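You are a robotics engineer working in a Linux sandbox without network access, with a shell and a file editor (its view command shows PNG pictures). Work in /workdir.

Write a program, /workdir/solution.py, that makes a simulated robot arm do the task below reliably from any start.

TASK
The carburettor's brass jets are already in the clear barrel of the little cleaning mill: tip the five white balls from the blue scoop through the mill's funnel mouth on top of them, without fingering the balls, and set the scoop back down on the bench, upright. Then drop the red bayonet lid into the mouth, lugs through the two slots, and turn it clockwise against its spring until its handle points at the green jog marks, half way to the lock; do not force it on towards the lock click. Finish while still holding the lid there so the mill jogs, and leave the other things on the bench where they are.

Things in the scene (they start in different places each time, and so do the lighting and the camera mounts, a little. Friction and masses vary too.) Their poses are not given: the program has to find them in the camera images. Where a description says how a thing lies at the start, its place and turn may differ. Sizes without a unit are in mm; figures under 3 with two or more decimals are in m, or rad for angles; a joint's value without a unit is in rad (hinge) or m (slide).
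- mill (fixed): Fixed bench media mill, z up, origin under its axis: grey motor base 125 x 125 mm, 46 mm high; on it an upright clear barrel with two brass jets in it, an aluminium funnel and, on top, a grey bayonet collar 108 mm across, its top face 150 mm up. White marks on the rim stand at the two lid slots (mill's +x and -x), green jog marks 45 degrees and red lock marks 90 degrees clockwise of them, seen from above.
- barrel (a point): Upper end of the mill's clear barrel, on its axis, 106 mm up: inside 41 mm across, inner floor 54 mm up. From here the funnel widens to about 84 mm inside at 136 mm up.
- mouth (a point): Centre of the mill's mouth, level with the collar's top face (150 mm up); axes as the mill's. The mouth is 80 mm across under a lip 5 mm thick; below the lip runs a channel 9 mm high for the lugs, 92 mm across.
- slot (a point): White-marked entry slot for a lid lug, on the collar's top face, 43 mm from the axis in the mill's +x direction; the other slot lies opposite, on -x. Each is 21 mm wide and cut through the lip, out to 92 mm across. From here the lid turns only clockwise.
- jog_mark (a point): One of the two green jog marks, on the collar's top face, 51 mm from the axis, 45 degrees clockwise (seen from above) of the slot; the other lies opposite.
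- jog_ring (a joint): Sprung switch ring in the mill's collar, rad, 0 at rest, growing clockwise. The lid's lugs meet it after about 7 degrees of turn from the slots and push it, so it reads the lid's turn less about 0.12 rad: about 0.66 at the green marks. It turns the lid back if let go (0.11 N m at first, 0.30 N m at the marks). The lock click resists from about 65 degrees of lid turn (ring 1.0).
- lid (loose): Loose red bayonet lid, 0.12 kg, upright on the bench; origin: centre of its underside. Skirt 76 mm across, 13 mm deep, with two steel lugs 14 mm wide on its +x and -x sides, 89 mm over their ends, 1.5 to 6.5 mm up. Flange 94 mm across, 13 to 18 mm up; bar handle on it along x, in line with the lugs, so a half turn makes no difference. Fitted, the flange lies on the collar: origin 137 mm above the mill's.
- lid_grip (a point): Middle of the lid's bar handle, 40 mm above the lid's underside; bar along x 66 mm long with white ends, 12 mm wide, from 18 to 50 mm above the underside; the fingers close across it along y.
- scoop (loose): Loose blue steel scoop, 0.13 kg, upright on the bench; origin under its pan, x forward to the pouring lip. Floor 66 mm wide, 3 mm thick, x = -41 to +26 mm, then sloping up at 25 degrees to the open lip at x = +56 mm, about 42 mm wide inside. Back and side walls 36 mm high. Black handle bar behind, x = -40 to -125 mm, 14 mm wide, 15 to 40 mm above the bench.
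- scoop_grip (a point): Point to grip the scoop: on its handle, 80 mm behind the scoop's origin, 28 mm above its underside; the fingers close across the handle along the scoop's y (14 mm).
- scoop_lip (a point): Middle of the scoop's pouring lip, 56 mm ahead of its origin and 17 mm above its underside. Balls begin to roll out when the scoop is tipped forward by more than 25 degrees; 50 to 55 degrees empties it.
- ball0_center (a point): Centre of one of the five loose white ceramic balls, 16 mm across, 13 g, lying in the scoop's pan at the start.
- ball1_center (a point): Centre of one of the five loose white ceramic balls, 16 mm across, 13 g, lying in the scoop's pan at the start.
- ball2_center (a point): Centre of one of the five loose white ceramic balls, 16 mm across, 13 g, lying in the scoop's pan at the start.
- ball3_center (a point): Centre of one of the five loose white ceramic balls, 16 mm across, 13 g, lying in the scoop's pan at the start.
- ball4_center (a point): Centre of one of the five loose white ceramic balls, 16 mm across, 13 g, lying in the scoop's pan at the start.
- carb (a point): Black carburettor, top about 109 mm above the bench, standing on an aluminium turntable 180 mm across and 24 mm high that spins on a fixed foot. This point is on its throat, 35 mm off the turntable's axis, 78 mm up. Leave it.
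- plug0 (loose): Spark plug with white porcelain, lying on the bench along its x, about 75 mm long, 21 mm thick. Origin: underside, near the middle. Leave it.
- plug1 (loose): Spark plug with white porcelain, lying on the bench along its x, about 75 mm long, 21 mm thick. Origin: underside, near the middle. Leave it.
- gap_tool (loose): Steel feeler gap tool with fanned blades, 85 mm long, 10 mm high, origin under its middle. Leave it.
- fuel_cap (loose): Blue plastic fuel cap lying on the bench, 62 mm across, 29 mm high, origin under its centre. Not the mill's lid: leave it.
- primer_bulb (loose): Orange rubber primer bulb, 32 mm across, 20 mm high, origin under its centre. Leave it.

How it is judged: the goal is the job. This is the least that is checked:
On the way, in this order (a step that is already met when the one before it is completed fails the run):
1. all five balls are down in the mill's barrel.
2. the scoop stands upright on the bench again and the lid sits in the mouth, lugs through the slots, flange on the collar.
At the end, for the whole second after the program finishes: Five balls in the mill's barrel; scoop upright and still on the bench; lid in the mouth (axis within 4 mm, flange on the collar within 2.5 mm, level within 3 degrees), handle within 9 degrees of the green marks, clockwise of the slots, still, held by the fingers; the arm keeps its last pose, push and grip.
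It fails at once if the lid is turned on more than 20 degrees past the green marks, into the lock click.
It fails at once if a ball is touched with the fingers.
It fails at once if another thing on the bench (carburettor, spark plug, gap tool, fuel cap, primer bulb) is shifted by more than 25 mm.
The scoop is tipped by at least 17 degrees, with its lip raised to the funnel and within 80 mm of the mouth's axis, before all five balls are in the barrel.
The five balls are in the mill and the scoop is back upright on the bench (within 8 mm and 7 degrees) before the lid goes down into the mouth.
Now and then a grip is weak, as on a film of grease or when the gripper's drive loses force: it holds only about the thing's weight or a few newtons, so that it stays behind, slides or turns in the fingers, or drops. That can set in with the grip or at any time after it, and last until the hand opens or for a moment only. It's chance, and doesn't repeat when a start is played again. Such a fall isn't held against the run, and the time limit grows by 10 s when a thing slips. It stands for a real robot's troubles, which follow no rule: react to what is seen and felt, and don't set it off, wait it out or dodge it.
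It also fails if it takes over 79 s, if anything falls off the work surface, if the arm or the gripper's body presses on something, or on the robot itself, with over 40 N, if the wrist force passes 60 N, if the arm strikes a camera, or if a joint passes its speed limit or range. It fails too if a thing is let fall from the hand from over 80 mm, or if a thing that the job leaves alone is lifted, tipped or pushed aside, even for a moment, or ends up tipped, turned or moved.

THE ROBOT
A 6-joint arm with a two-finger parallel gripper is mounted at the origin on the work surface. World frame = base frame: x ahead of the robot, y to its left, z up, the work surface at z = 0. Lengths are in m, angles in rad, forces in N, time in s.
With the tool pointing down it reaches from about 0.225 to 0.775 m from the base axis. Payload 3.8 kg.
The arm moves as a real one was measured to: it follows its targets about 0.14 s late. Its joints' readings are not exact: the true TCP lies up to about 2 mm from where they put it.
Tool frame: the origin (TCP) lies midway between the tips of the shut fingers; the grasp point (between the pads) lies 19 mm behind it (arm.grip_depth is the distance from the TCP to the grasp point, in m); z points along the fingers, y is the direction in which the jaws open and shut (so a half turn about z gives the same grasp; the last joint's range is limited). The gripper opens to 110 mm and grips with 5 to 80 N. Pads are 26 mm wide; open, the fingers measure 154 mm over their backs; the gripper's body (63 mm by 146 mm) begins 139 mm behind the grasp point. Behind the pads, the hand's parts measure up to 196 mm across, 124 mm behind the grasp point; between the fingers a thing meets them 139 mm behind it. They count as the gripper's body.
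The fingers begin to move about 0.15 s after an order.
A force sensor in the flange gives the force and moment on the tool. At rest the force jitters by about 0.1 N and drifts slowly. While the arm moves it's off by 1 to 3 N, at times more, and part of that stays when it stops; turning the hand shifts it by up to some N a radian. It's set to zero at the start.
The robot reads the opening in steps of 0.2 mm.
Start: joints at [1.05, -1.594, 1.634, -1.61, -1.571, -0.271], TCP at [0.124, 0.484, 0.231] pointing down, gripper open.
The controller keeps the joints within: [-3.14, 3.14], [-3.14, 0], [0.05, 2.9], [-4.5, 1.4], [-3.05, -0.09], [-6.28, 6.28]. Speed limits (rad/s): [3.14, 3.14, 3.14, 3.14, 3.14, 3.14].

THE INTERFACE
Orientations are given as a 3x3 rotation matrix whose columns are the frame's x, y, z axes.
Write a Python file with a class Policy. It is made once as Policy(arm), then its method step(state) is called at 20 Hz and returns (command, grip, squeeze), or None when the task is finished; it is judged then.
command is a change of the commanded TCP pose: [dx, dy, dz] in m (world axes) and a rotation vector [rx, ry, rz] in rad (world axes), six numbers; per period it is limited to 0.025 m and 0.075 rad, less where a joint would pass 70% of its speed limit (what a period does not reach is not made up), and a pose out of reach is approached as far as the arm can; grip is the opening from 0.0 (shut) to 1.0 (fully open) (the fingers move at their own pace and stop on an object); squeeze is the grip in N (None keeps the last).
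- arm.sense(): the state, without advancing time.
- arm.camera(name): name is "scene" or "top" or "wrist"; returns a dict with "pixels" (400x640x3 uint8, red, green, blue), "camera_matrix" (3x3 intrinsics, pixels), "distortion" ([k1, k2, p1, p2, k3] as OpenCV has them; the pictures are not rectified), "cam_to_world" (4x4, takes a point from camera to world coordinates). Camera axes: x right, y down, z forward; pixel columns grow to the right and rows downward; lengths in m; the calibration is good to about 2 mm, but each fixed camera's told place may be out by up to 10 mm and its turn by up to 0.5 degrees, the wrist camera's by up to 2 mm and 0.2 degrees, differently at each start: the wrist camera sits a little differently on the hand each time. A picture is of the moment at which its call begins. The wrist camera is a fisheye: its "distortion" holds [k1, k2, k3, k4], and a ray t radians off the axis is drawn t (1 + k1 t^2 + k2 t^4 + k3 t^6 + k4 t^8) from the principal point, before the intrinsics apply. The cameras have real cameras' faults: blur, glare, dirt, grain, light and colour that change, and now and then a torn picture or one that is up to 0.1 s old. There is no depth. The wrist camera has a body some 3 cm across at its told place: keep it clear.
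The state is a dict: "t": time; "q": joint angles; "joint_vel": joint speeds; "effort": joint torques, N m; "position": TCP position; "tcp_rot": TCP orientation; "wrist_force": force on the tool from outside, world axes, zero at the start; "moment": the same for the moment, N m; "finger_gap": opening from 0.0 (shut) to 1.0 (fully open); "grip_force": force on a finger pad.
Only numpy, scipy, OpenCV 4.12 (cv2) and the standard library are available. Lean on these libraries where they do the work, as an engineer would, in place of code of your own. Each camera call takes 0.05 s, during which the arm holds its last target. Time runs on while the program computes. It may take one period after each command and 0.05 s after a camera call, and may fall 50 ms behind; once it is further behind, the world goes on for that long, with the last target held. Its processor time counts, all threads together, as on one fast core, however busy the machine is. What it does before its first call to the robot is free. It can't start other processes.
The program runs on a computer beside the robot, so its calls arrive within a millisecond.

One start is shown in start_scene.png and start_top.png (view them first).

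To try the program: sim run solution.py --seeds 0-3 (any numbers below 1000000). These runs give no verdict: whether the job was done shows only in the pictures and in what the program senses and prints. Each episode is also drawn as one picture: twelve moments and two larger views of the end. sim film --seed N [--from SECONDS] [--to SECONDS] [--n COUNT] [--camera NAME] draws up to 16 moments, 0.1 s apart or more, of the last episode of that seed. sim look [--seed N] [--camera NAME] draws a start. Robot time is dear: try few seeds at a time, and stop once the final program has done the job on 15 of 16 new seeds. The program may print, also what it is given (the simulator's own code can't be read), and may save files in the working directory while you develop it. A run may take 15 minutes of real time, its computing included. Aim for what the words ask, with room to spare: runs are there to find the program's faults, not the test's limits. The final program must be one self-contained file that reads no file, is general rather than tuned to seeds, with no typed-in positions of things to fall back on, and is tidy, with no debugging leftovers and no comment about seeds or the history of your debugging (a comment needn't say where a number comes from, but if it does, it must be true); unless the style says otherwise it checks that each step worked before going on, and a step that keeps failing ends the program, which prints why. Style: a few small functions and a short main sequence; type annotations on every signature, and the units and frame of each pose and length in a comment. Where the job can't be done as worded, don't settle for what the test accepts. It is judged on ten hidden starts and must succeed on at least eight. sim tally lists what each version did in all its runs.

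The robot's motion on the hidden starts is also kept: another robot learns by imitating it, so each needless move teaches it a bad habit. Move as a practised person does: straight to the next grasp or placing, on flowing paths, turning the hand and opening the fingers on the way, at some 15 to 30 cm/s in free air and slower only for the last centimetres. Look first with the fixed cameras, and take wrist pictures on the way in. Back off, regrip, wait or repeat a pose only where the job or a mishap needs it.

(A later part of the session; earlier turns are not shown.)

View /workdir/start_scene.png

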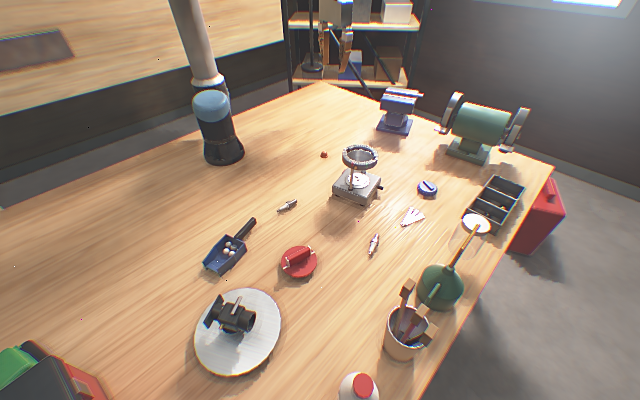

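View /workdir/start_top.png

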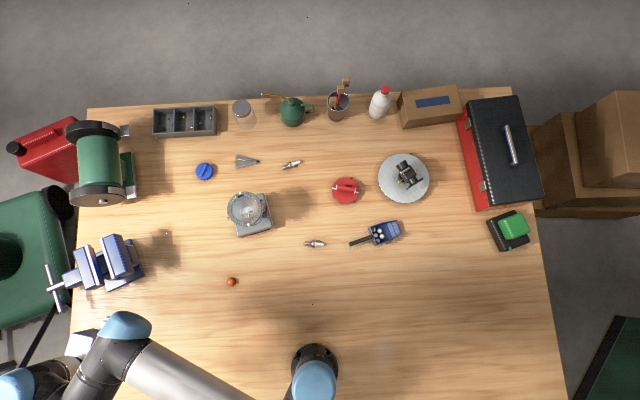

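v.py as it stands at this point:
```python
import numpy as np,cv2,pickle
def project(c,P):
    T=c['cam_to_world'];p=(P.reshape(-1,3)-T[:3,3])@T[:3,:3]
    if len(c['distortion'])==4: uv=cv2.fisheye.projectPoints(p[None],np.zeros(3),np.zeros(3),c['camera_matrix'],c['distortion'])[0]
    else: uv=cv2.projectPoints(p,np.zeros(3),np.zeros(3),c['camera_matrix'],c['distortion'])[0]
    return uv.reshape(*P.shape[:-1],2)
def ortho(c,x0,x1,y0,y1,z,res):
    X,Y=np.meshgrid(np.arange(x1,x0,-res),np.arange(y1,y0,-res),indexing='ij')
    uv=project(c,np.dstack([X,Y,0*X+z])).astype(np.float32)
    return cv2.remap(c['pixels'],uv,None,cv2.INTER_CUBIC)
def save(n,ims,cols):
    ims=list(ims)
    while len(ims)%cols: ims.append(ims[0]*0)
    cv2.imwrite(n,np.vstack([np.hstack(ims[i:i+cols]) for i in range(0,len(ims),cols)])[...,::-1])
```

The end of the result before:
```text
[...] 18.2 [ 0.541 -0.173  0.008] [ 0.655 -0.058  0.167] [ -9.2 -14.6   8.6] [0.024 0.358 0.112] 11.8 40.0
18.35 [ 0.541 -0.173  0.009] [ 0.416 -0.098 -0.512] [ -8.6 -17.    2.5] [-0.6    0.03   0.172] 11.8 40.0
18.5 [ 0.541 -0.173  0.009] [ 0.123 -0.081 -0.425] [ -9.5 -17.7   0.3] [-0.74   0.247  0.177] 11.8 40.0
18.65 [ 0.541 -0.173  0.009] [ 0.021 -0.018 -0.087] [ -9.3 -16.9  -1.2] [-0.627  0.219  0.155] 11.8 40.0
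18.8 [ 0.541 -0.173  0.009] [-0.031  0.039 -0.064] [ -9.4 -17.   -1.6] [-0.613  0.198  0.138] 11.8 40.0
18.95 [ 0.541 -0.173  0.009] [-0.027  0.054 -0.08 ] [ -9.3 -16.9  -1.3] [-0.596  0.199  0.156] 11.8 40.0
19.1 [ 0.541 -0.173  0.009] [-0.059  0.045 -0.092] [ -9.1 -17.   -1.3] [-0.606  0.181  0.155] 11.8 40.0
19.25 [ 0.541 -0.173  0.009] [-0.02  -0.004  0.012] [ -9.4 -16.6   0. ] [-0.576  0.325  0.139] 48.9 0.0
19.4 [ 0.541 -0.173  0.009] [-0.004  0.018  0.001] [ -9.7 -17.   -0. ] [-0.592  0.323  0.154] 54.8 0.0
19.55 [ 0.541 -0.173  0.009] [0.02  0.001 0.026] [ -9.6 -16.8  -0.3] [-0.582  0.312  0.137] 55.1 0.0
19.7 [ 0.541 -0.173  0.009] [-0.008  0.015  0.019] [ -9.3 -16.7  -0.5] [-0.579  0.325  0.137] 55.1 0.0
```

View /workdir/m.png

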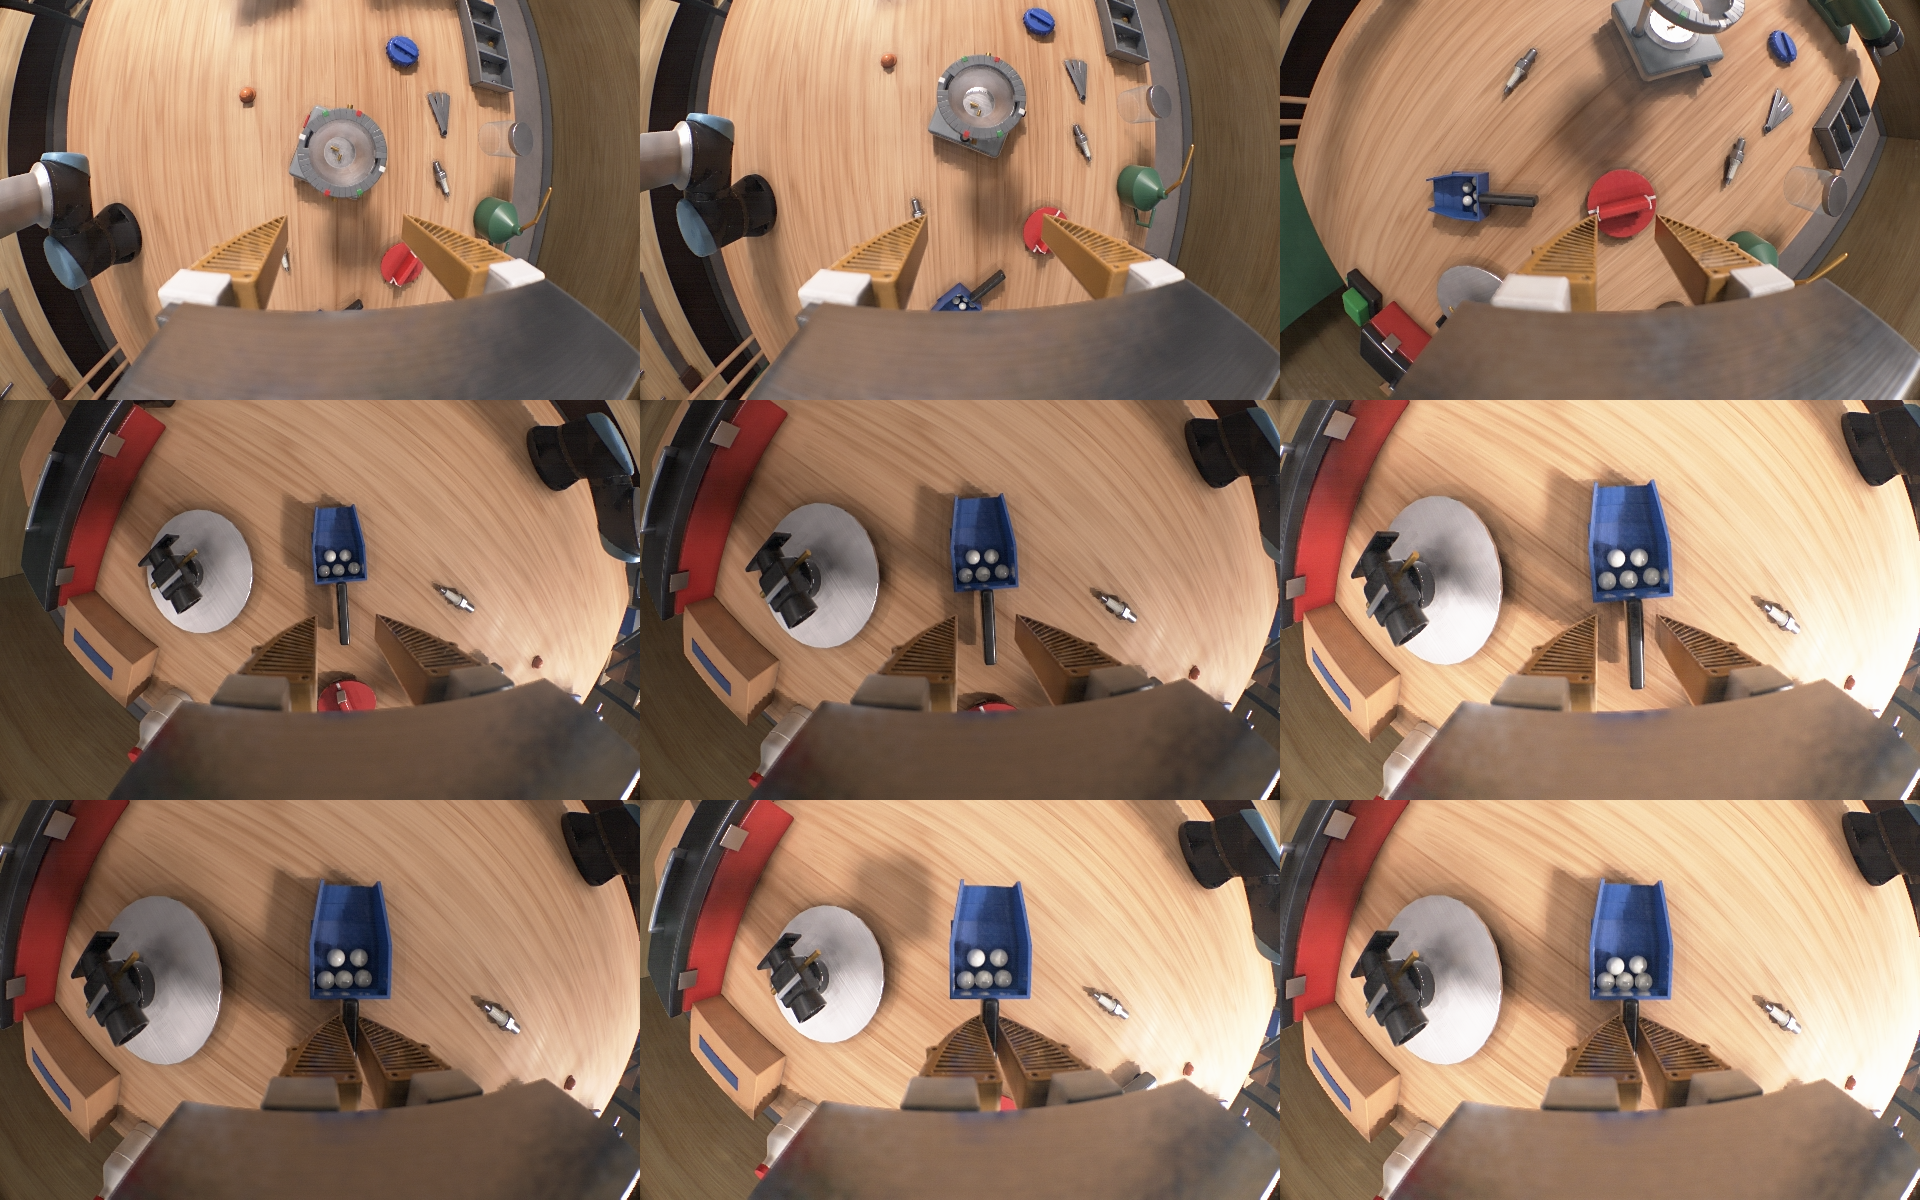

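```bash
cd /workdir; python3 -c "
from v import *
log,pics=pickle.load(open('data/p1.pkl','rb'))
P={p[0]:p[2] for p in pics}
def o(c,x,y,z,h=.08): return ortho(c,x-h,x+h-1e-6,y-h,y+h-1e-6,z,h/320)
ims=[o(P['mill'],.52,.155,.15),o(P['mill2'],.52,.155,.15),o(P['lid'],.655,-.06,.018),o(P['scoop3'],.495,-.21,.036),o(P['scoop'],.495,-.21,.036),o(pics[2][2],.52,.155,.15)]
save('m.png',ims,3)
"
```

View /workdir/m.png

View /workdir/pics/film_17_0.png

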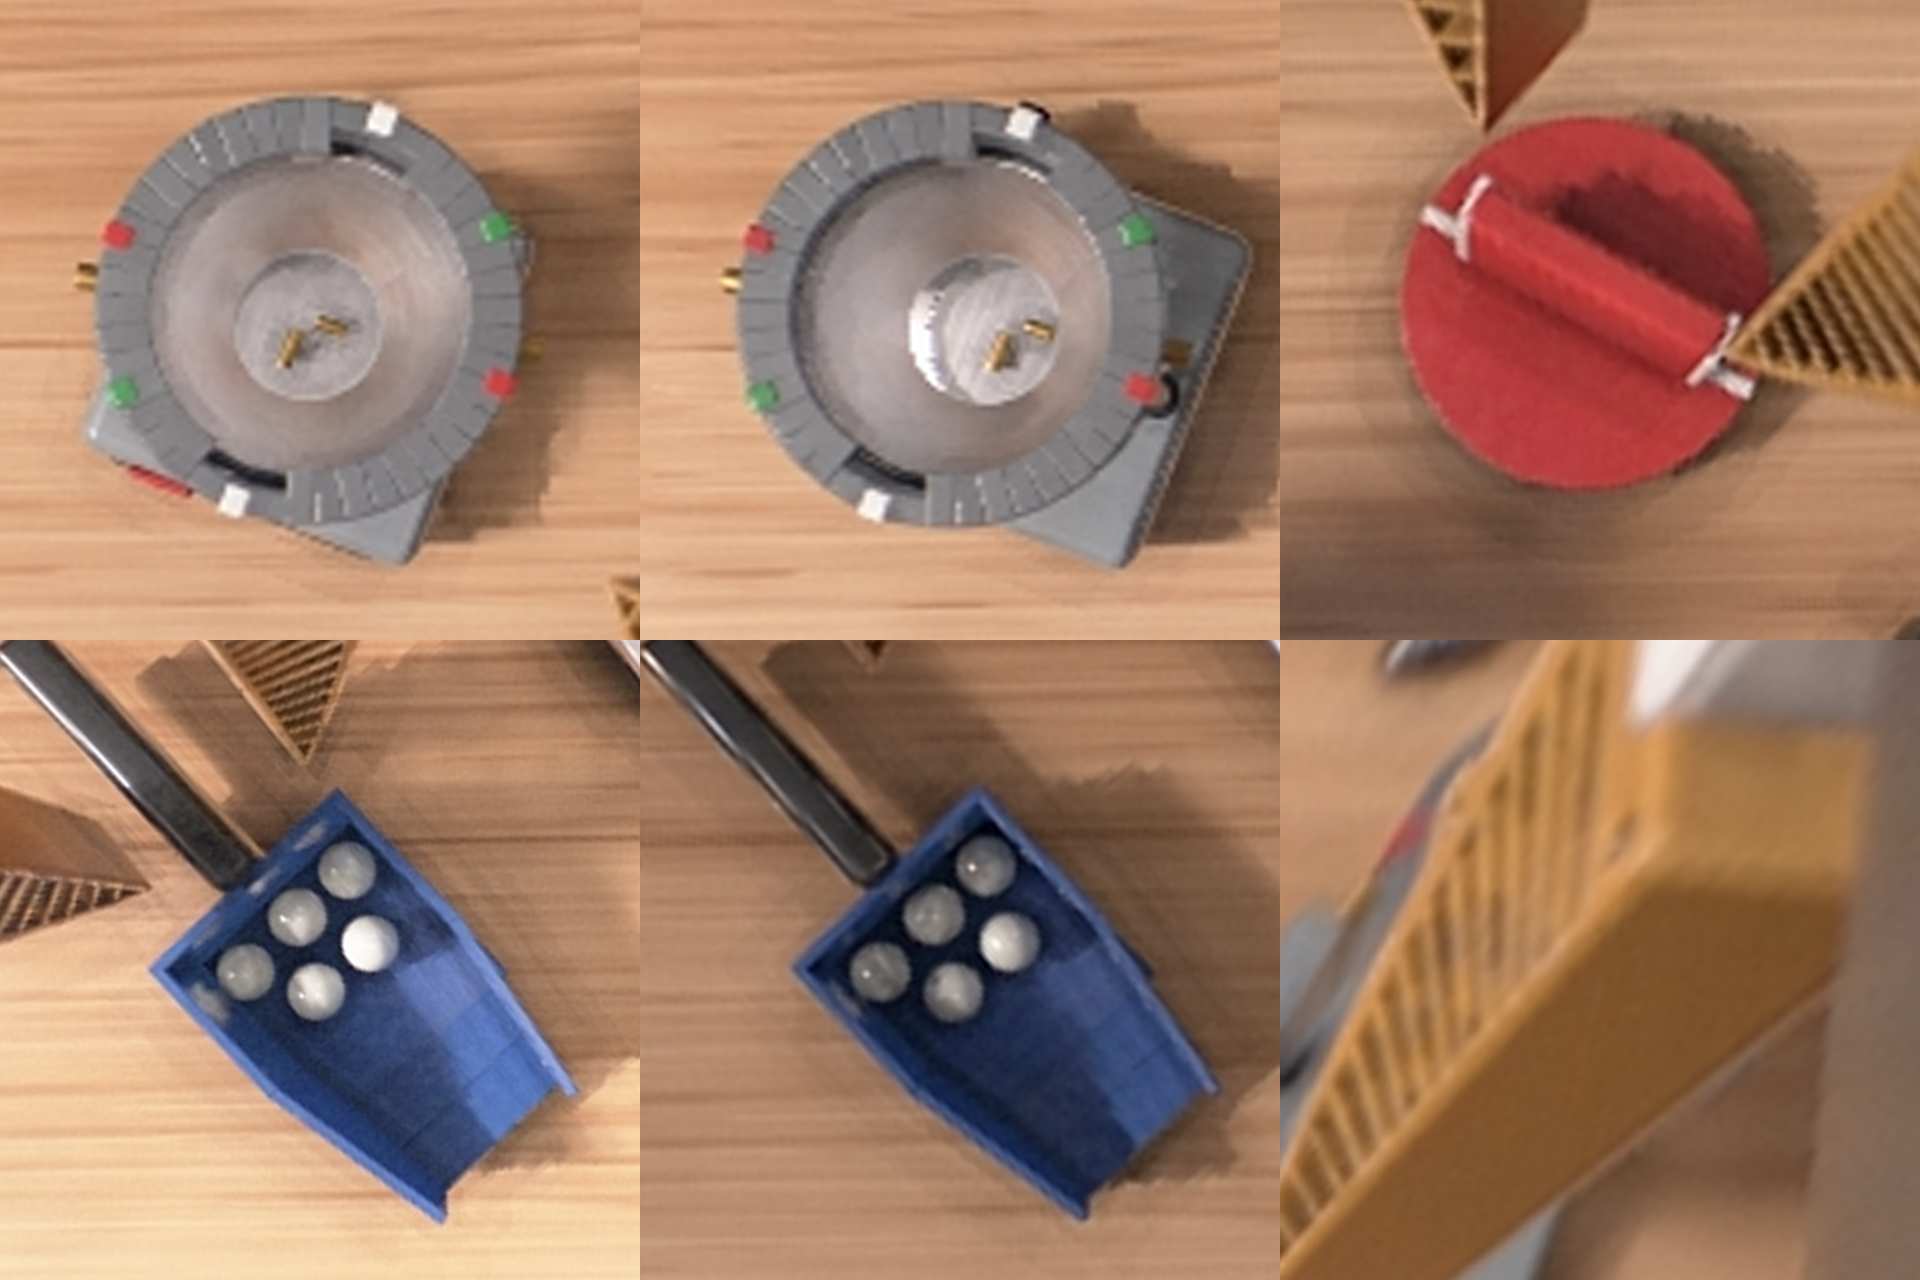

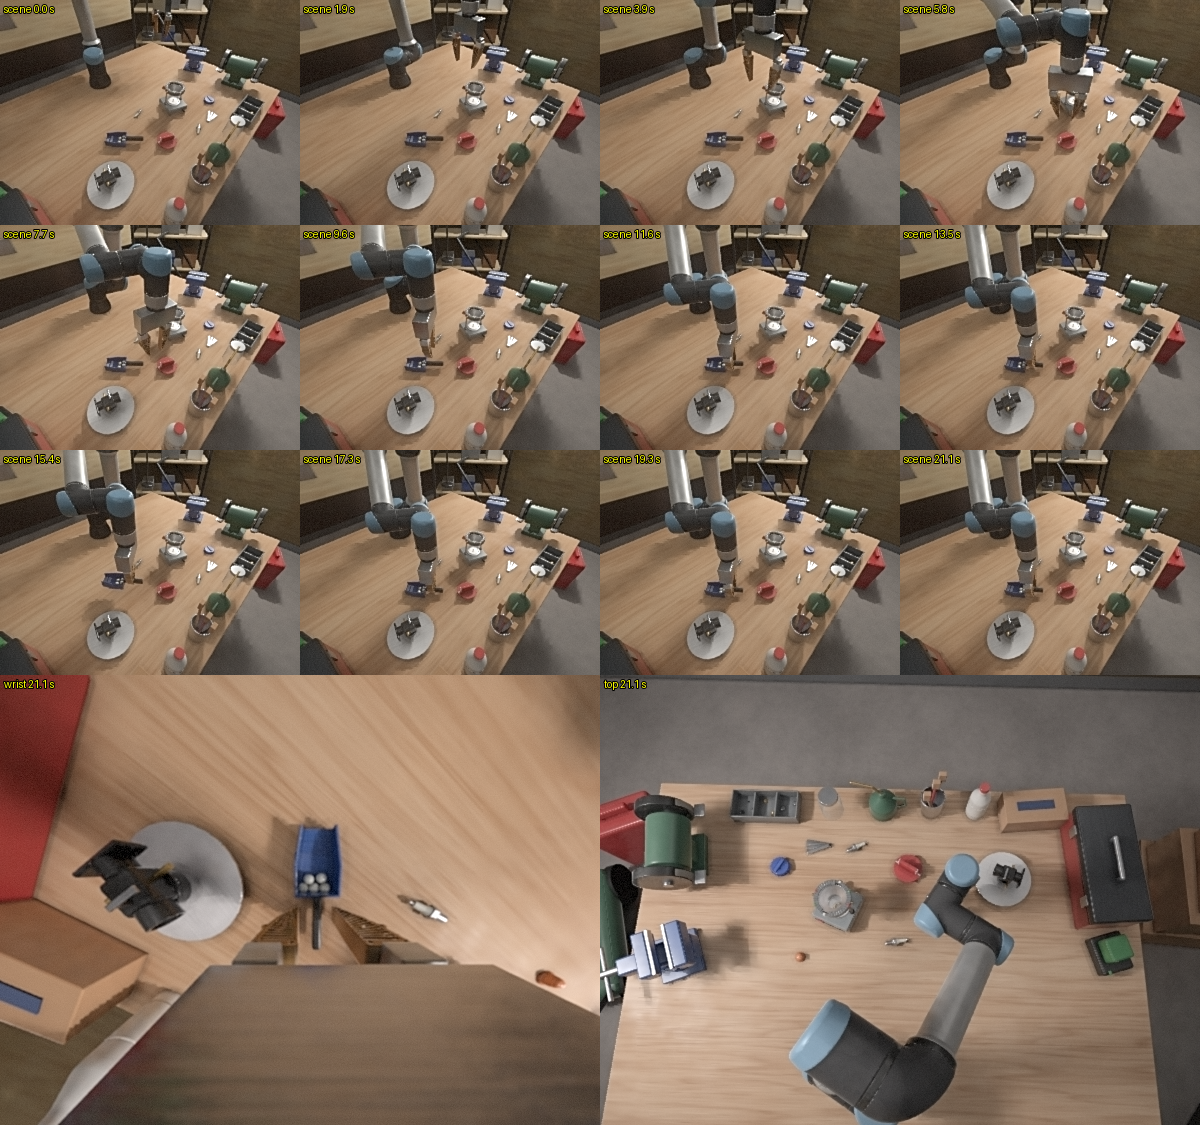

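```bash
cd /workdir; cat > part1.py <<'E'
"""Pour the scoop's balls into the mill, put the scoop back, fit the lid and hold it at the jog marks.

Lengths are in m, angles in rad, forces in N, times in s. A pose is a 4x4 matrix, in the world frame
unless its comment names another. The hand frame has its origin at the TCP, z up along the fingers and
x towards the wrist camera's side, so that a held thing's axes are parallel to the hand's.
"""
from __future__ import annotations

from dataclasses import dataclass
from typing import Any, Callable, Generator, Sequence

import cv2
import numpy as np
from scipy import ndimage
from scipy.optimize import least_squares
from scipy.spatial.transform import Rotation

cv2.setNumThreads(1)

Array = np.ndarray
Picture = dict[str, Array]
Steps = Generator[None, None, Any]  # yields once per control period
X, Y, Z, ROLL, PITCH, YAW = range(6)  # the freedoms of a pose

# Mill, in its own frame (m, rad).
COLLAR_Z = 0.150
MARK_Z = 0.151
MARK_RADIUS = 0.051
MARK_ANGLES = np.radians([0, -45, -90, 180, 135, 90])  # white, green, red, and the same opposite
JOG_TURN = np.radians(-45)
SEAT_Z = 0.137  # origin of the fitted lid
# Scoop and lid, each in its own frame (m).
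SCOOP_LIP = np.array([0.056, 0.0, 0.017])
SCOOP_TCP = np.array([-0.068, 0.0, 0.009])  # where the TCP goes to grip the handle
LID_TCP = np.array([0.0, 0.0, 0.024])
FLANGE_RADIUS = 0.047
# Part of the bench that is searched: x from, x to, y from, y to (m, world).
WORKSPACE = (0.20, 0.80, -0.50, 0.45)


class Failure(Exception):
    """A step that did not work and cannot be put right."""


# ---------------------------------------------------------------- geometry

def make_pose(position: Sequence[float], yaw: float = 0.0, pitch: float = 0.0) -> Array:
    """Pose at position (m), turned by yaw and then tipped forward by pitch (rad)."""
    pose = np.eye(4)
    pose[:3, :3] = Rotation.from_euler("ZY", [yaw, pitch]).as_matrix()
    pose[:3, 3] = position
    return pose


def apply(pose: Array, points: Array) -> Array:
    """Points (m) given in the pose's frame, expressed in its parent frame."""
    return points @ pose[:3, :3].T + pose[:3, 3]


def yaw_of(pose: Array) -> float:
    """Heading (rad), read from the y axis so that tipping does not disturb it."""
    return float(np.arctan2(-pose[0, 1], pose[1, 1]))


def pitch_of(pose: Array) -> float:
    """Forward tip (rad)."""
    return float(np.arctan2(-pose[2, 0], pose[2, 2]))


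def wrap(angle: Any, period: float = 2 * np.pi) -> Any:
    """The equivalent angle (rad) nearest to zero."""
    return (angle + period / 2) % period - period / 2


def circle(radius: float, z: float, angles: Array) -> Array:
    """Points (m) on a level circle about the z axis, at the given angles (rad)."""
    return np.column_stack([radius * np.cos(angles), radius * np.sin(angles), np.full(len(angles), z)])


# ---------------------------------------------------------------- pictures

def project(picture: Picture, points: Array) -> Array:
    """Pixel coordinates of world points (m)."""
    local = apply(np.linalg.inv(picture["cam_to_world"]), points.reshape(1, -1, 3))
    lens = cv2.fisheye if len(picture["distortion"]) == 4 else cv2
    pixels = lens.projectPoints(local, np.zeros(3), np.zeros(3), picture["camera_matrix"], picture["distortion"])[0]
    return pixels.reshape(*points.shape[:-1], 2).astype(np.float32)


def colours_at(picture: Picture, pixels: Array) -> Array:
    """Log red, green and blue at a 2-D array of pixel coordinates."""
    colours = cv2.remap(picture["pixels"], pixels, None, cv2.INTER_LINEAR, borderMode=cv2.BORDER_REPLICATE)
    return np.log(colours.astype(np.float32) + 20)


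def plan_view(picture: Picture, corner: Array, shape: tuple[int, int], cell: float) -> Array:
    """Log colours on a level grid: [i, j] shows corner + cell * (i, j, 0) (m, world)."""
    stride = 4  # the projection is smooth: do it on every fourth cell and interpolate
    rows, cols = (np.arange(-(-n // stride) + 2) * stride - (stride + 1) / 2 for n in shape)
    grid = np.stack([*np.meshgrid(rows, cols, indexing="ij"), np.zeros((len(rows), len(cols)))], axis=-1)
    pixels = cv2.resize(project(picture, corner + cell * grid), None, fx=stride, fy=stride)
    return colours_at(picture, pixels[stride:stride + shape[0], stride:stride + shape[1]])


def blueness(colours: Array) -> Array:
    """Low on the wooden bench, about zero on grey and black, high on blue."""
    return colours[..., 2] - colours[..., 0]


def redness(colours: Array) -> Array:
    """About zero on wood and grey, high on red."""
    return colours[..., 0] - 2 * colours[..., 1] + colours[..., 2]


def greenness(colours: Array) -> Array:
    return colours[..., 1] - np.maximum(colours[..., 0], colours[..., 2])


def whiteness(colours: Array) -> Array:
    return colours.min(axis=-1)


def darkness(colours: Array) -> Array:
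    return -colours[..., 0]


Feature = Callable[[Array], Array]


# ---------------------------------------------------------------- rough places, from the fixed cameras

@dataclass
class Layer:
    """A level slice of a thing that stands out in one colour feature."""
    feature: Feature
    z: float  # m above the bench
    polygon: Array  # m, x and y in the thing's frame
    size: float  # m, half the side of the patch that is compared


def disc(radius: float) -> Array:
    """Polygon of a disc of the given radius (m)."""
    return circle(radius, 0, np.linspace(0, 2 * np.pi, 32))[:, :2]


def mirrored(half: list[tuple[float, float]]) -> Array:
    """Polygon (m) made of the given corners and their mirror images in the x axis."""
    return np.array(half + [(x, -y) for x, y in reversed(half)])


PAN = [(-0.041, 0.033), (0.001, 0.033), (0.056, 0.0235)]  # m, left half of the scoop's rim
MILL_LAYERS = [Layer(blueness, 0.145, disc(0.054), 0.075), Layer(blueness, 0.035, disc(0.070), 0.100)]
LID_LAYERS = [Layer(redness, 0.020, disc(FLANGE_RADIUS), 0.070)]
SCOOP_LAYERS = [Layer(blueness, 0.020, mirrored(PAN), 0.080),
                Layer(darkness, 0.025, mirrored([(-0.125, 0.009), (-0.041, 0.009)] + PAN), 0.130)]


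def search(pictures: list[Picture], layers: list[Layer], turns: int) -> tuple[Array, float]:
    """Best-matching pose on the bench, out of `turns` headings, and its mean correlation."""
    cell, margin = 0.005, 0.13  # m
    corner = np.array([WORKSPACE[0], WORKSPACE[2]])
    shape = np.round((np.array([WORKSPACE[1], WORKSPACE[3]]) - corner) / cell).astype(int)
    yaws = np.arange(turns) * 2 * np.pi / turns
    scores = np.zeros((turns, *shape), np.float32)
    for layer in layers:
        half = round(min(layer.size, margin) / cell)
        views = [layer.feature(plan_view(p, np.append(corner - half * cell, layer.z), shape + 2 * half, cell))
                 for p in pictures]
        for score, yaw in zip(scores, yaws):
            template = np.zeros((2 * half + 1, 2 * half + 1), np.uint8)
            corners = (layer.polygon @ make_pose([0, 0, 0], yaw)[:2, :2].T / cell + half)[:, ::-1]
            cv2.fillPoly(template, [np.round(corners * 16).astype(np.int32)], 255, cv2.LINE_AA, shift=4)
            for view in views:
                score += cv2.matchTemplate(view, template.astype(np.float32), cv2.TM_CCOEFF_NORMED)
    turn, *index = np.unravel_index(scores.argmax(), scores.shape)
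    pose = make_pose([*(corner + cell * np.array(index)), 0], yaws[turn])
    return pose, float(scores.max()) / (len(layers) * len(pictures))


# ---------------------------------------------------------------- exact poses

@dataclass
class Outline:
    """Points on a thing's upright outer faces, in its own frame."""
    feature: Feature  # higher on the thing than around it
    top: Array  # m, on the faces' upper edges
    bottom: Array  # m, on their lower edges
    normals: Array  # level, outward


def scoop_outline() -> Outline:
    faces = [((-0.041, 0.033), (0.001, 0.033), 0.036, (0.0, 0.0)),  # m: from, to, top z, bottom z at both ends
             ((0.001, 0.033), (0.055, 0.0235), 0.036, (0.0, 0.014)),
             ((0.056, 0.018), (0.056, 0.0), 0.017, (0.015, 0.015)),
             ((-0.041, 0.010), (-0.041, 0.033), 0.036, (0.0, 0.0)),
             ((-0.125, 0.007), (-0.045, 0.007), 0.039, (0.016, 0.016))]
    share = np.linspace(0.1, 0.9, 8)
    top, bottom, normals = [], [], []
    for (x0, y0), (x1, y1), top_z, (z0, z1) in faces:
        for side in (1, -1):
            x, y = x0 + share * (x1 - x0), side * (y0 + share * (y1 - y0))
            top += zip(x, y, np.full(len(x), top_z))
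            bottom += zip(x, y, z0 + share * (z1 - z0))
            normals += [np.array([y0 - y1, side * (x1 - x0), 0]) / np.hypot(x1 - x0, y1 - y0)] * len(x)
    return Outline(blueness, np.array(top), np.array(bottom), np.array(normals))


def lid_outline() -> Outline:
    angles = np.linspace(0, 2 * np.pi, 72, endpoint=False)
    return Outline(redness, circle(FLANGE_RADIUS, 0.018, angles), circle(FLANGE_RADIUS, 0.013, angles),
                   circle(1, 0, angles))


SCOOP, LID = scoop_outline(), lid_outline()


def edge_equations(picture: Picture, outline: Outline, pose: Array, reach: float) -> tuple[Array, Array]:
    """Seek edges within reach (m) of the outline. Returns A, b with A @ move = b (m) for a small
    move of the thing (shift and rotation vector, in its own frame) that puts it on those edges."""
    eye = np.linalg.solve(pose, picture["cam_to_world"])[:3, 3]
    facing = np.sum((eye - outline.top) * outline.normals, axis=1) > 0
    points = np.where(facing[:, None], outline.bottom, outline.top)
    step = 0.0004  # m
    offsets = np.arange(-reach, reach + step / 2, step)
    probes = points[:, None] + offsets[:, None] * outline.normals[:, None]
    profiles = outline.feature(colours_at(picture, project(picture, apply(pose, probes))))
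    drops = -ndimage.gaussian_filter1d(profiles, 2.5, axis=1, order=1, mode="nearest")
    best, strength = drops.argmax(axis=1), drops.max(axis=1)
    clear = (strength > max(0.012, 0.3 * np.percentile(strength, 75))) & (best > 1) & (best < len(offsets) - 2)
    edges = probes[np.arange(len(points)), best]
    planes = np.cross(np.cross(outline.normals, [0, 0, 1]), edges - eye)
    planes /= np.linalg.norm(planes, axis=1, keepdims=True)
    matrix = np.hstack([planes, np.cross(points, planes)])
    return matrix[clear], np.sum(planes * (edges - points), axis=1)[clear]


def fit_outline(picture: Picture, outline: Outline, pose: Array, freedoms: list[int],
                reaches: Sequence[float] = (0.016, 0.007, 0.004)) -> tuple[Array, float]:
    """Refine a pose against the picture's edges. Also returns the share of the outline found on them."""
    tolerance = 0.004 * np.linalg.norm(picture["cam_to_world"][:3, 3] - pose[:3, 3])  # m, about a pixel
    share = 0.0
    for reach in reaches:
        matrix, gaps = edge_equations(picture, outline, pose, reach)
        if len(gaps) < 12:
            return pose, 0.0
        matrix = matrix[:, freedoms]
        fit = least_squares(lambda move: matrix @ move - gaps, np.zeros(len(freedoms)), lambda _: matrix.copy(),
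                            loss="cauchy", f_scale=reach / 6, x_scale="jac", gtol=None, ftol=1e-3, max_nfev=15)
        move = np.zeros(6)
        move[freedoms] = fit.x
        change = make_pose(move[:3])
        change[:3, :3] = Rotation.from_rotvec(move[3:]).as_matrix()
        pose = pose @ change
        share = np.sum(np.abs(fit.fun) < tolerance) / len(outline.top)
    return pose, share


def lid_heading(picture: Picture, lid: Array) -> float:
    """Turn (rad) about the lid's own axis that puts its x axis along the handle's white ends."""
    stripe = [(x, 0, 0.018) for x in (0.037, 0.040, 0.043)]  # m, lid frame
    end_cap = [(0.032, y, 0.050) for y in (-0.004, 0, 0.004)]
    white = np.array(stripe + end_cap)
    turns = np.radians(np.arange(-90, 90))
    points = np.vstack([white, white * [-1, -1, 1]]) @ Rotation.from_euler("z", -turns).as_matrix()
    scores = whiteness(colours_at(picture, project(picture, apply(lid, points)))).mean(axis=1)
    return float(turns[ndimage.gaussian_filter1d(scores, 2, mode="wrap").argmax()])


def see_scoop(picture: Picture, guess: Array) -> Array | None:
    """Pose of the scoop standing on the bench near the guess, or None."""
    pose, share = fit_outline(picture, SCOOP, guess, [X, Y, YAW])
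    return pose if share > 0.5 else None


def see_lid(picture: Picture, guess: Array) -> Array | None:
    """Pose of the lid standing level near the guess, or None."""
    pose, share = fit_outline(picture, LID, guess, [X, Y])
    return pose @ make_pose([0, 0, 0], lid_heading(picture, pose)) if share > 0.45 else None


def mark_responses(view: Array) -> list[Array]:
    """How much each cell of a 1 mm plan view looks like a small white, green or red mark; 1 is clear."""
    kernel = np.ones((11, 11), np.uint8)
    return [cv2.morphologyEx(cv2.GaussianBlur(feature(view), (0, 0), 1.2), cv2.MORPH_TOPHAT, kernel) / clear
            for feature, clear in ((whiteness, 0.25), (greenness, 0.25), (redness, 0.5))]


def see_mill(picture: Picture, guess: Array, span: int, turns: Array, least: int) -> Array | None:
    """Pose of the mill from at least `least` of its rim marks, or None. It is sought within
    span (mm) of the guess and at the given turns (rad) from it; a single turn is taken as exact."""
    cell, half = 0.001, span + 60
    corner = np.array([*(guess[:2, 3] - half * cell), MARK_Z])
    responses = mark_responses(plan_view(picture, corner, (2 * half + 1,) * 2, cell)) * 2
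    capped = [cv2.blur(np.minimum(response, 1), (4, 4)) for response in responses]
    yaws = yaw_of(guess) + turns
    rings = [circle(MARK_RADIUS / cell, 0, MARK_ANGLES + yaw)[:, :2] for yaw in yaws]  # cells from the axis
    scores = np.array([sum(c[i - span:i + span + 1, j - span:j + span + 1]
                           for c, (i, j) in zip(capped, np.round(ring + half).astype(int))) for ring in rings])
    turn, *shift = np.unravel_index(scores.argmax(), scores.shape)
    centre, model, found = np.array(shift) + half - span, [], []
    for response, mark in zip(responses, rings[turn]):
        i, j = np.round(centre + mark).astype(int) - 6
        patch = response[i:i + 13, j:j + 13]
        spot = patch > patch.max() / 2
        if patch.max() > 0.6 and 14 < spot.sum() < 70:
            model.append(mark)
            found.append(np.add(ndimage.center_of_mass(np.maximum(patch - patch.max() / 2, 0)), (i, j)))
    model, found = (np.array(p).reshape(-1, 2) @ [1, 1j] for p in (model, found))
    while len(found) >= least:
        spin = np.angle(np.vdot(model - model.mean(), found - found.mean())) if len(turns) > 1 else 0.0
        axes = found - model * np.exp(1j * spin)
        misses = np.abs(axes - axes.mean())
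        if misses.max() < 1.5:
            axis = corner[:2] + cell * np.array([axes.mean().real, axes.mean().imag])
            return make_pose([*axis, 0], yaws[turn] + spin)
        model, found = np.delete(model, misses.argmax()), np.delete(found, misses.argmax())
    return None
E
cat > t1.py <<'E'
from part1 import *
import pickle,time,v
def draw(im,c,P,col):
    for u in project(c,P): cv2.circle(im,tuple(np.round(u*3+1).astype(int)),1,col,-1)
def s(T): return 'None' if T is None else '%.4f %.4f %4.0f'%(T[0,3],T[1,3],np.degrees(yaw_of(T)))
ims=[]
for i in range(16):
    d=pickle.load(open(f'data/start_{i}.pkl','rb')); P=[d['top'][0],d['scene'][0]]
    t=time.process_time()
    m,a=search(P,MILL_LAYERS,1); l,b=search(P,LID_LAYERS,1); sc,c=search(P,SCOOP_LAYERS,24); t1=time.process_time()
    L=[see_lid(p,l) for p in P]; S=[see_scoop(p,sc) for p in P]
    print(i,'%.2f %.2f'%(t1-t,time.process_time()-t1),s(m),'%.2f|'%a,s(l),'%.2f'%b,*map(s,L),'|',s(sc),'%.2f'%c,*map(s,S))
    im=cv2.resize(P[0]['pixels'],None,fx=3,fy=3,interpolation=cv2.INTER_CUBIC)
    draw(im,P[0],apply(m,circle(.054,.15,np.arange(0,6.3,.2))),(255,0,0)); draw(im,P[0],apply(l,LID.top),(0,255,0)); draw(im,P[0],apply(sc,SCOOP.top),(0,255,0))
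    ims.append(im[420:780,600:1260])
v.save('m.png',ims,3)
log,pics=pickle.load(open('data/p1.pkl','rb'))
for tag,st,c in pics:
    t=time.process_time()
    print(tag,s(see_mill(c,make_pose([.525,.15,0]),25,np.radians(np.arange(-90,90,3)),4)),'|',s(see_lid(c,make_pose([.655,-.06,0]))),'|',s(see_scoop(c,make_pose([.487,-.217,0],-2.46))),round(time.process_time()-t,3))
E
python3 t1.py
```

View /workdir/m.png

```text
0 0.13 0.05 0.5200 0.1650   -0 0.65| 0.6600 -0.0600   -0 0.90 0.6611 -0.0598   59 0.6555 -0.0551   59 | 0.4850 -0.2200 -135 0.76 0.4868 -0.2220 -136 0.4783 -0.2225 -135
1 0.08 0.03 0.5100 0.2550   -0 0.66| 0.5100 -0.0550   -0 0.78 0.5018 -0.0469   74 0.5163 -0.0611   75 | 0.5850 -0.1850   15 0.77 0.5800 -0.1794   16 0.5946 -0.1974   14
2 0.08 0.03 0.4800 0.1700   -0 0.63| 0.5700 -0.0350   -0 0.89 0.5760 -0.0354    4 0.5641 -0.0293    7 | 0.4450 -0.2400  -45 0.81 0.4493 -0.2394  -51 0.4410 -0.2328  -48
3 0.08 0.03 0.4700 0.1550   -0 0.54| 0.5450 -0.0150   -0 0.90 0.5455 -0.0168   41 0.5467 -0.0089   41 | 0.5200 -0.2050 -120 0.80 0.5228 -0.2104 -115 0.5229 -0.2009 -114
4 0.12 0.05 0.5400 0.2300   -0 0.65| 0.6600 -0.0700   -0 0.89 0.6556 -0.0688  -78 0.6600 -0.0687  -78 | 0.4750 -0.0500   75 0.79 0.4758 -0.0487   71 0.4812 -0.0440   67
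5 0.08 0.04 0.5450 0.2000   -0 0.69| 0.6600 0.0050   -0 0.90 0.6621 0.0043   11 0.6621 0.0096   15 | 0.5850 -0.1400   90 0.83 0.5872 -0.1378   94 0.5881 -0.1373   90
6 0.09 0.05 0.5200 0.2500   -0 0.70| 0.6600 0.0000   -0 0.91 0.6615 -0.0040   83 0.6580 0.0022   80 | 0.5700 -0.1200  120 0.85 0.5687 -0.1184  124 0.5663 -0.1095  125
7 0.13 0.05 0.5100 0.1700   -0 0.64| 0.6800 0.0200   -0 0.89 0.6778 0.0161   41 0.6785 0.0207   41 | 0.4300 -0.1700   75 0.80 0.4319 -0.1704   71 0.4337 -0.1679   69
8 0.11 0.05 0.5000 0.2500   -0 0.58| 0.6500 -0.0100   -0 0.83 0.6468 -0.0115   70 0.6581 -0.0100   69 | 0.5100 -0.1650  -15 0.81 0.5053 -0.1658  -22 0.5167 -0.1613  -19
9 0.09 0.04 0.5400 0.1700   -0 0.57| 0.6750 -0.0200   -0 0.88 0.6861 -0.0190  -39 0.6721 -0.0184  -36 | 0.4200 -0.2900  -75 0.78 0.4196 -0.2882  -75 0.4085 -0.2885  -71
10 0.10 0.04 0.5550 0.1600   -0 0.71| 0.6450 -0.1300   -0 0.89 0.6400 -0.1309   29 0.6484 -0.1267   30 | 0.5050 -0.1300   -0 0.81 0.4994 -0.1331    0 0.5082 -0.1297    1
11 0.10 0.04 0.4650 0.1800   -0 0.60| 0.6000 -0.1300   -0 0.85 0.5983 -0.1272   47 0.6070 -0.1345   48 | 0.3700 -0.2750 -165 0.83 0.3649 -0.2726 -161 0.3743 -0.2862 -163
12 0.10 0.04 0.4900 0.2500   -0 0.65| 0.7000 -0.0900   -0 0.84 0.6966 -0.0824  -45 0.7041 -0.0931  -44 | 0.5900 -0.1000   75 0.77 0.5870 -0.0953   79 0.5900 -0.1000   75
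13 0.09 0.04 0.5450 0.2400   -0 0.71| 0.5950 0.0750   -0 0.85 0.6005 0.0828  -11 0.5885 0.0743   -9 | 0.4950 -0.2150   60 0.82 0.5000 -0.2111   64 0.4907 -0.2207   61
14 0.09 0.04 0.5250 0.2350   -0 0.68| 0.5750 -0.1800   -0 0.92 0.5726 -0.1811  -62 0.5722 -0.1840  -61 | 0.5300 0.0250  105 0.81 0.5333 0.0278  101 0.5347 0.0243  102
15 0.09 0.03 0.5400 0.1800   -0 0.65| 0.6650 0.0450   -0 0.89 0.6661 0.0488  -11 0.6628 0.0481   -8 | 0.5700 -0.1550   60 0.83 0.5708 -0.1549   58 0.5710 -0.1595   60
mill_mv None | None | None 0.014
mill_mv None | None | None 0.012
mill_mv None | None | None 0.011
mill_mv 0.5229 0.1594  -21 | 0.6627 -0.0534   60 | None 0.018
mill_mv 0.5226 0.1578  -21 | 0.6616 -0.0547   60 | None 0.016
mill 0.5225 0.1579  -21 | 0.6615 -0.0548   61 | None 0.02
mill2 0.5214 0.1574  -21 | 0.6603 -0.0557   61 | None 0.023
lid None | 0.6594 -0.0576   61 | 0.4886 -0.2222 -136 0.023
scoop_mv None | 0.6595 -0.0572   61 | 0.4882 -0.2222 -135 0.022
scoop_mv None | 0.6591 -0.0562   61 | 0.4891 -0.2227 -134 0.023
scoop_mv None | 0.6559 -0.0543   63 | 0.4877 -0.2218 -134 0.022
scoop_mv None | 0.6585 -0.0544   59 | 0.4869 -0.2199 -136 0.023
scoop None | 0.6584 -0.0540   59 | 0.4866 -0.2196 -137 0.022
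scoop2 None | None | 0.4861 -0.2191 -136 0.023
scoop3 None | None | 0.4860 -0.2187 -137 0.017
closed None | None | 0.4852 -0.2185 -141 0.017
lift None | None | None 0.019
down None | None | 0.4852 -0.2185 -141 0.018
press None | None | 0.4855 -0.2185 -141 0.016
```

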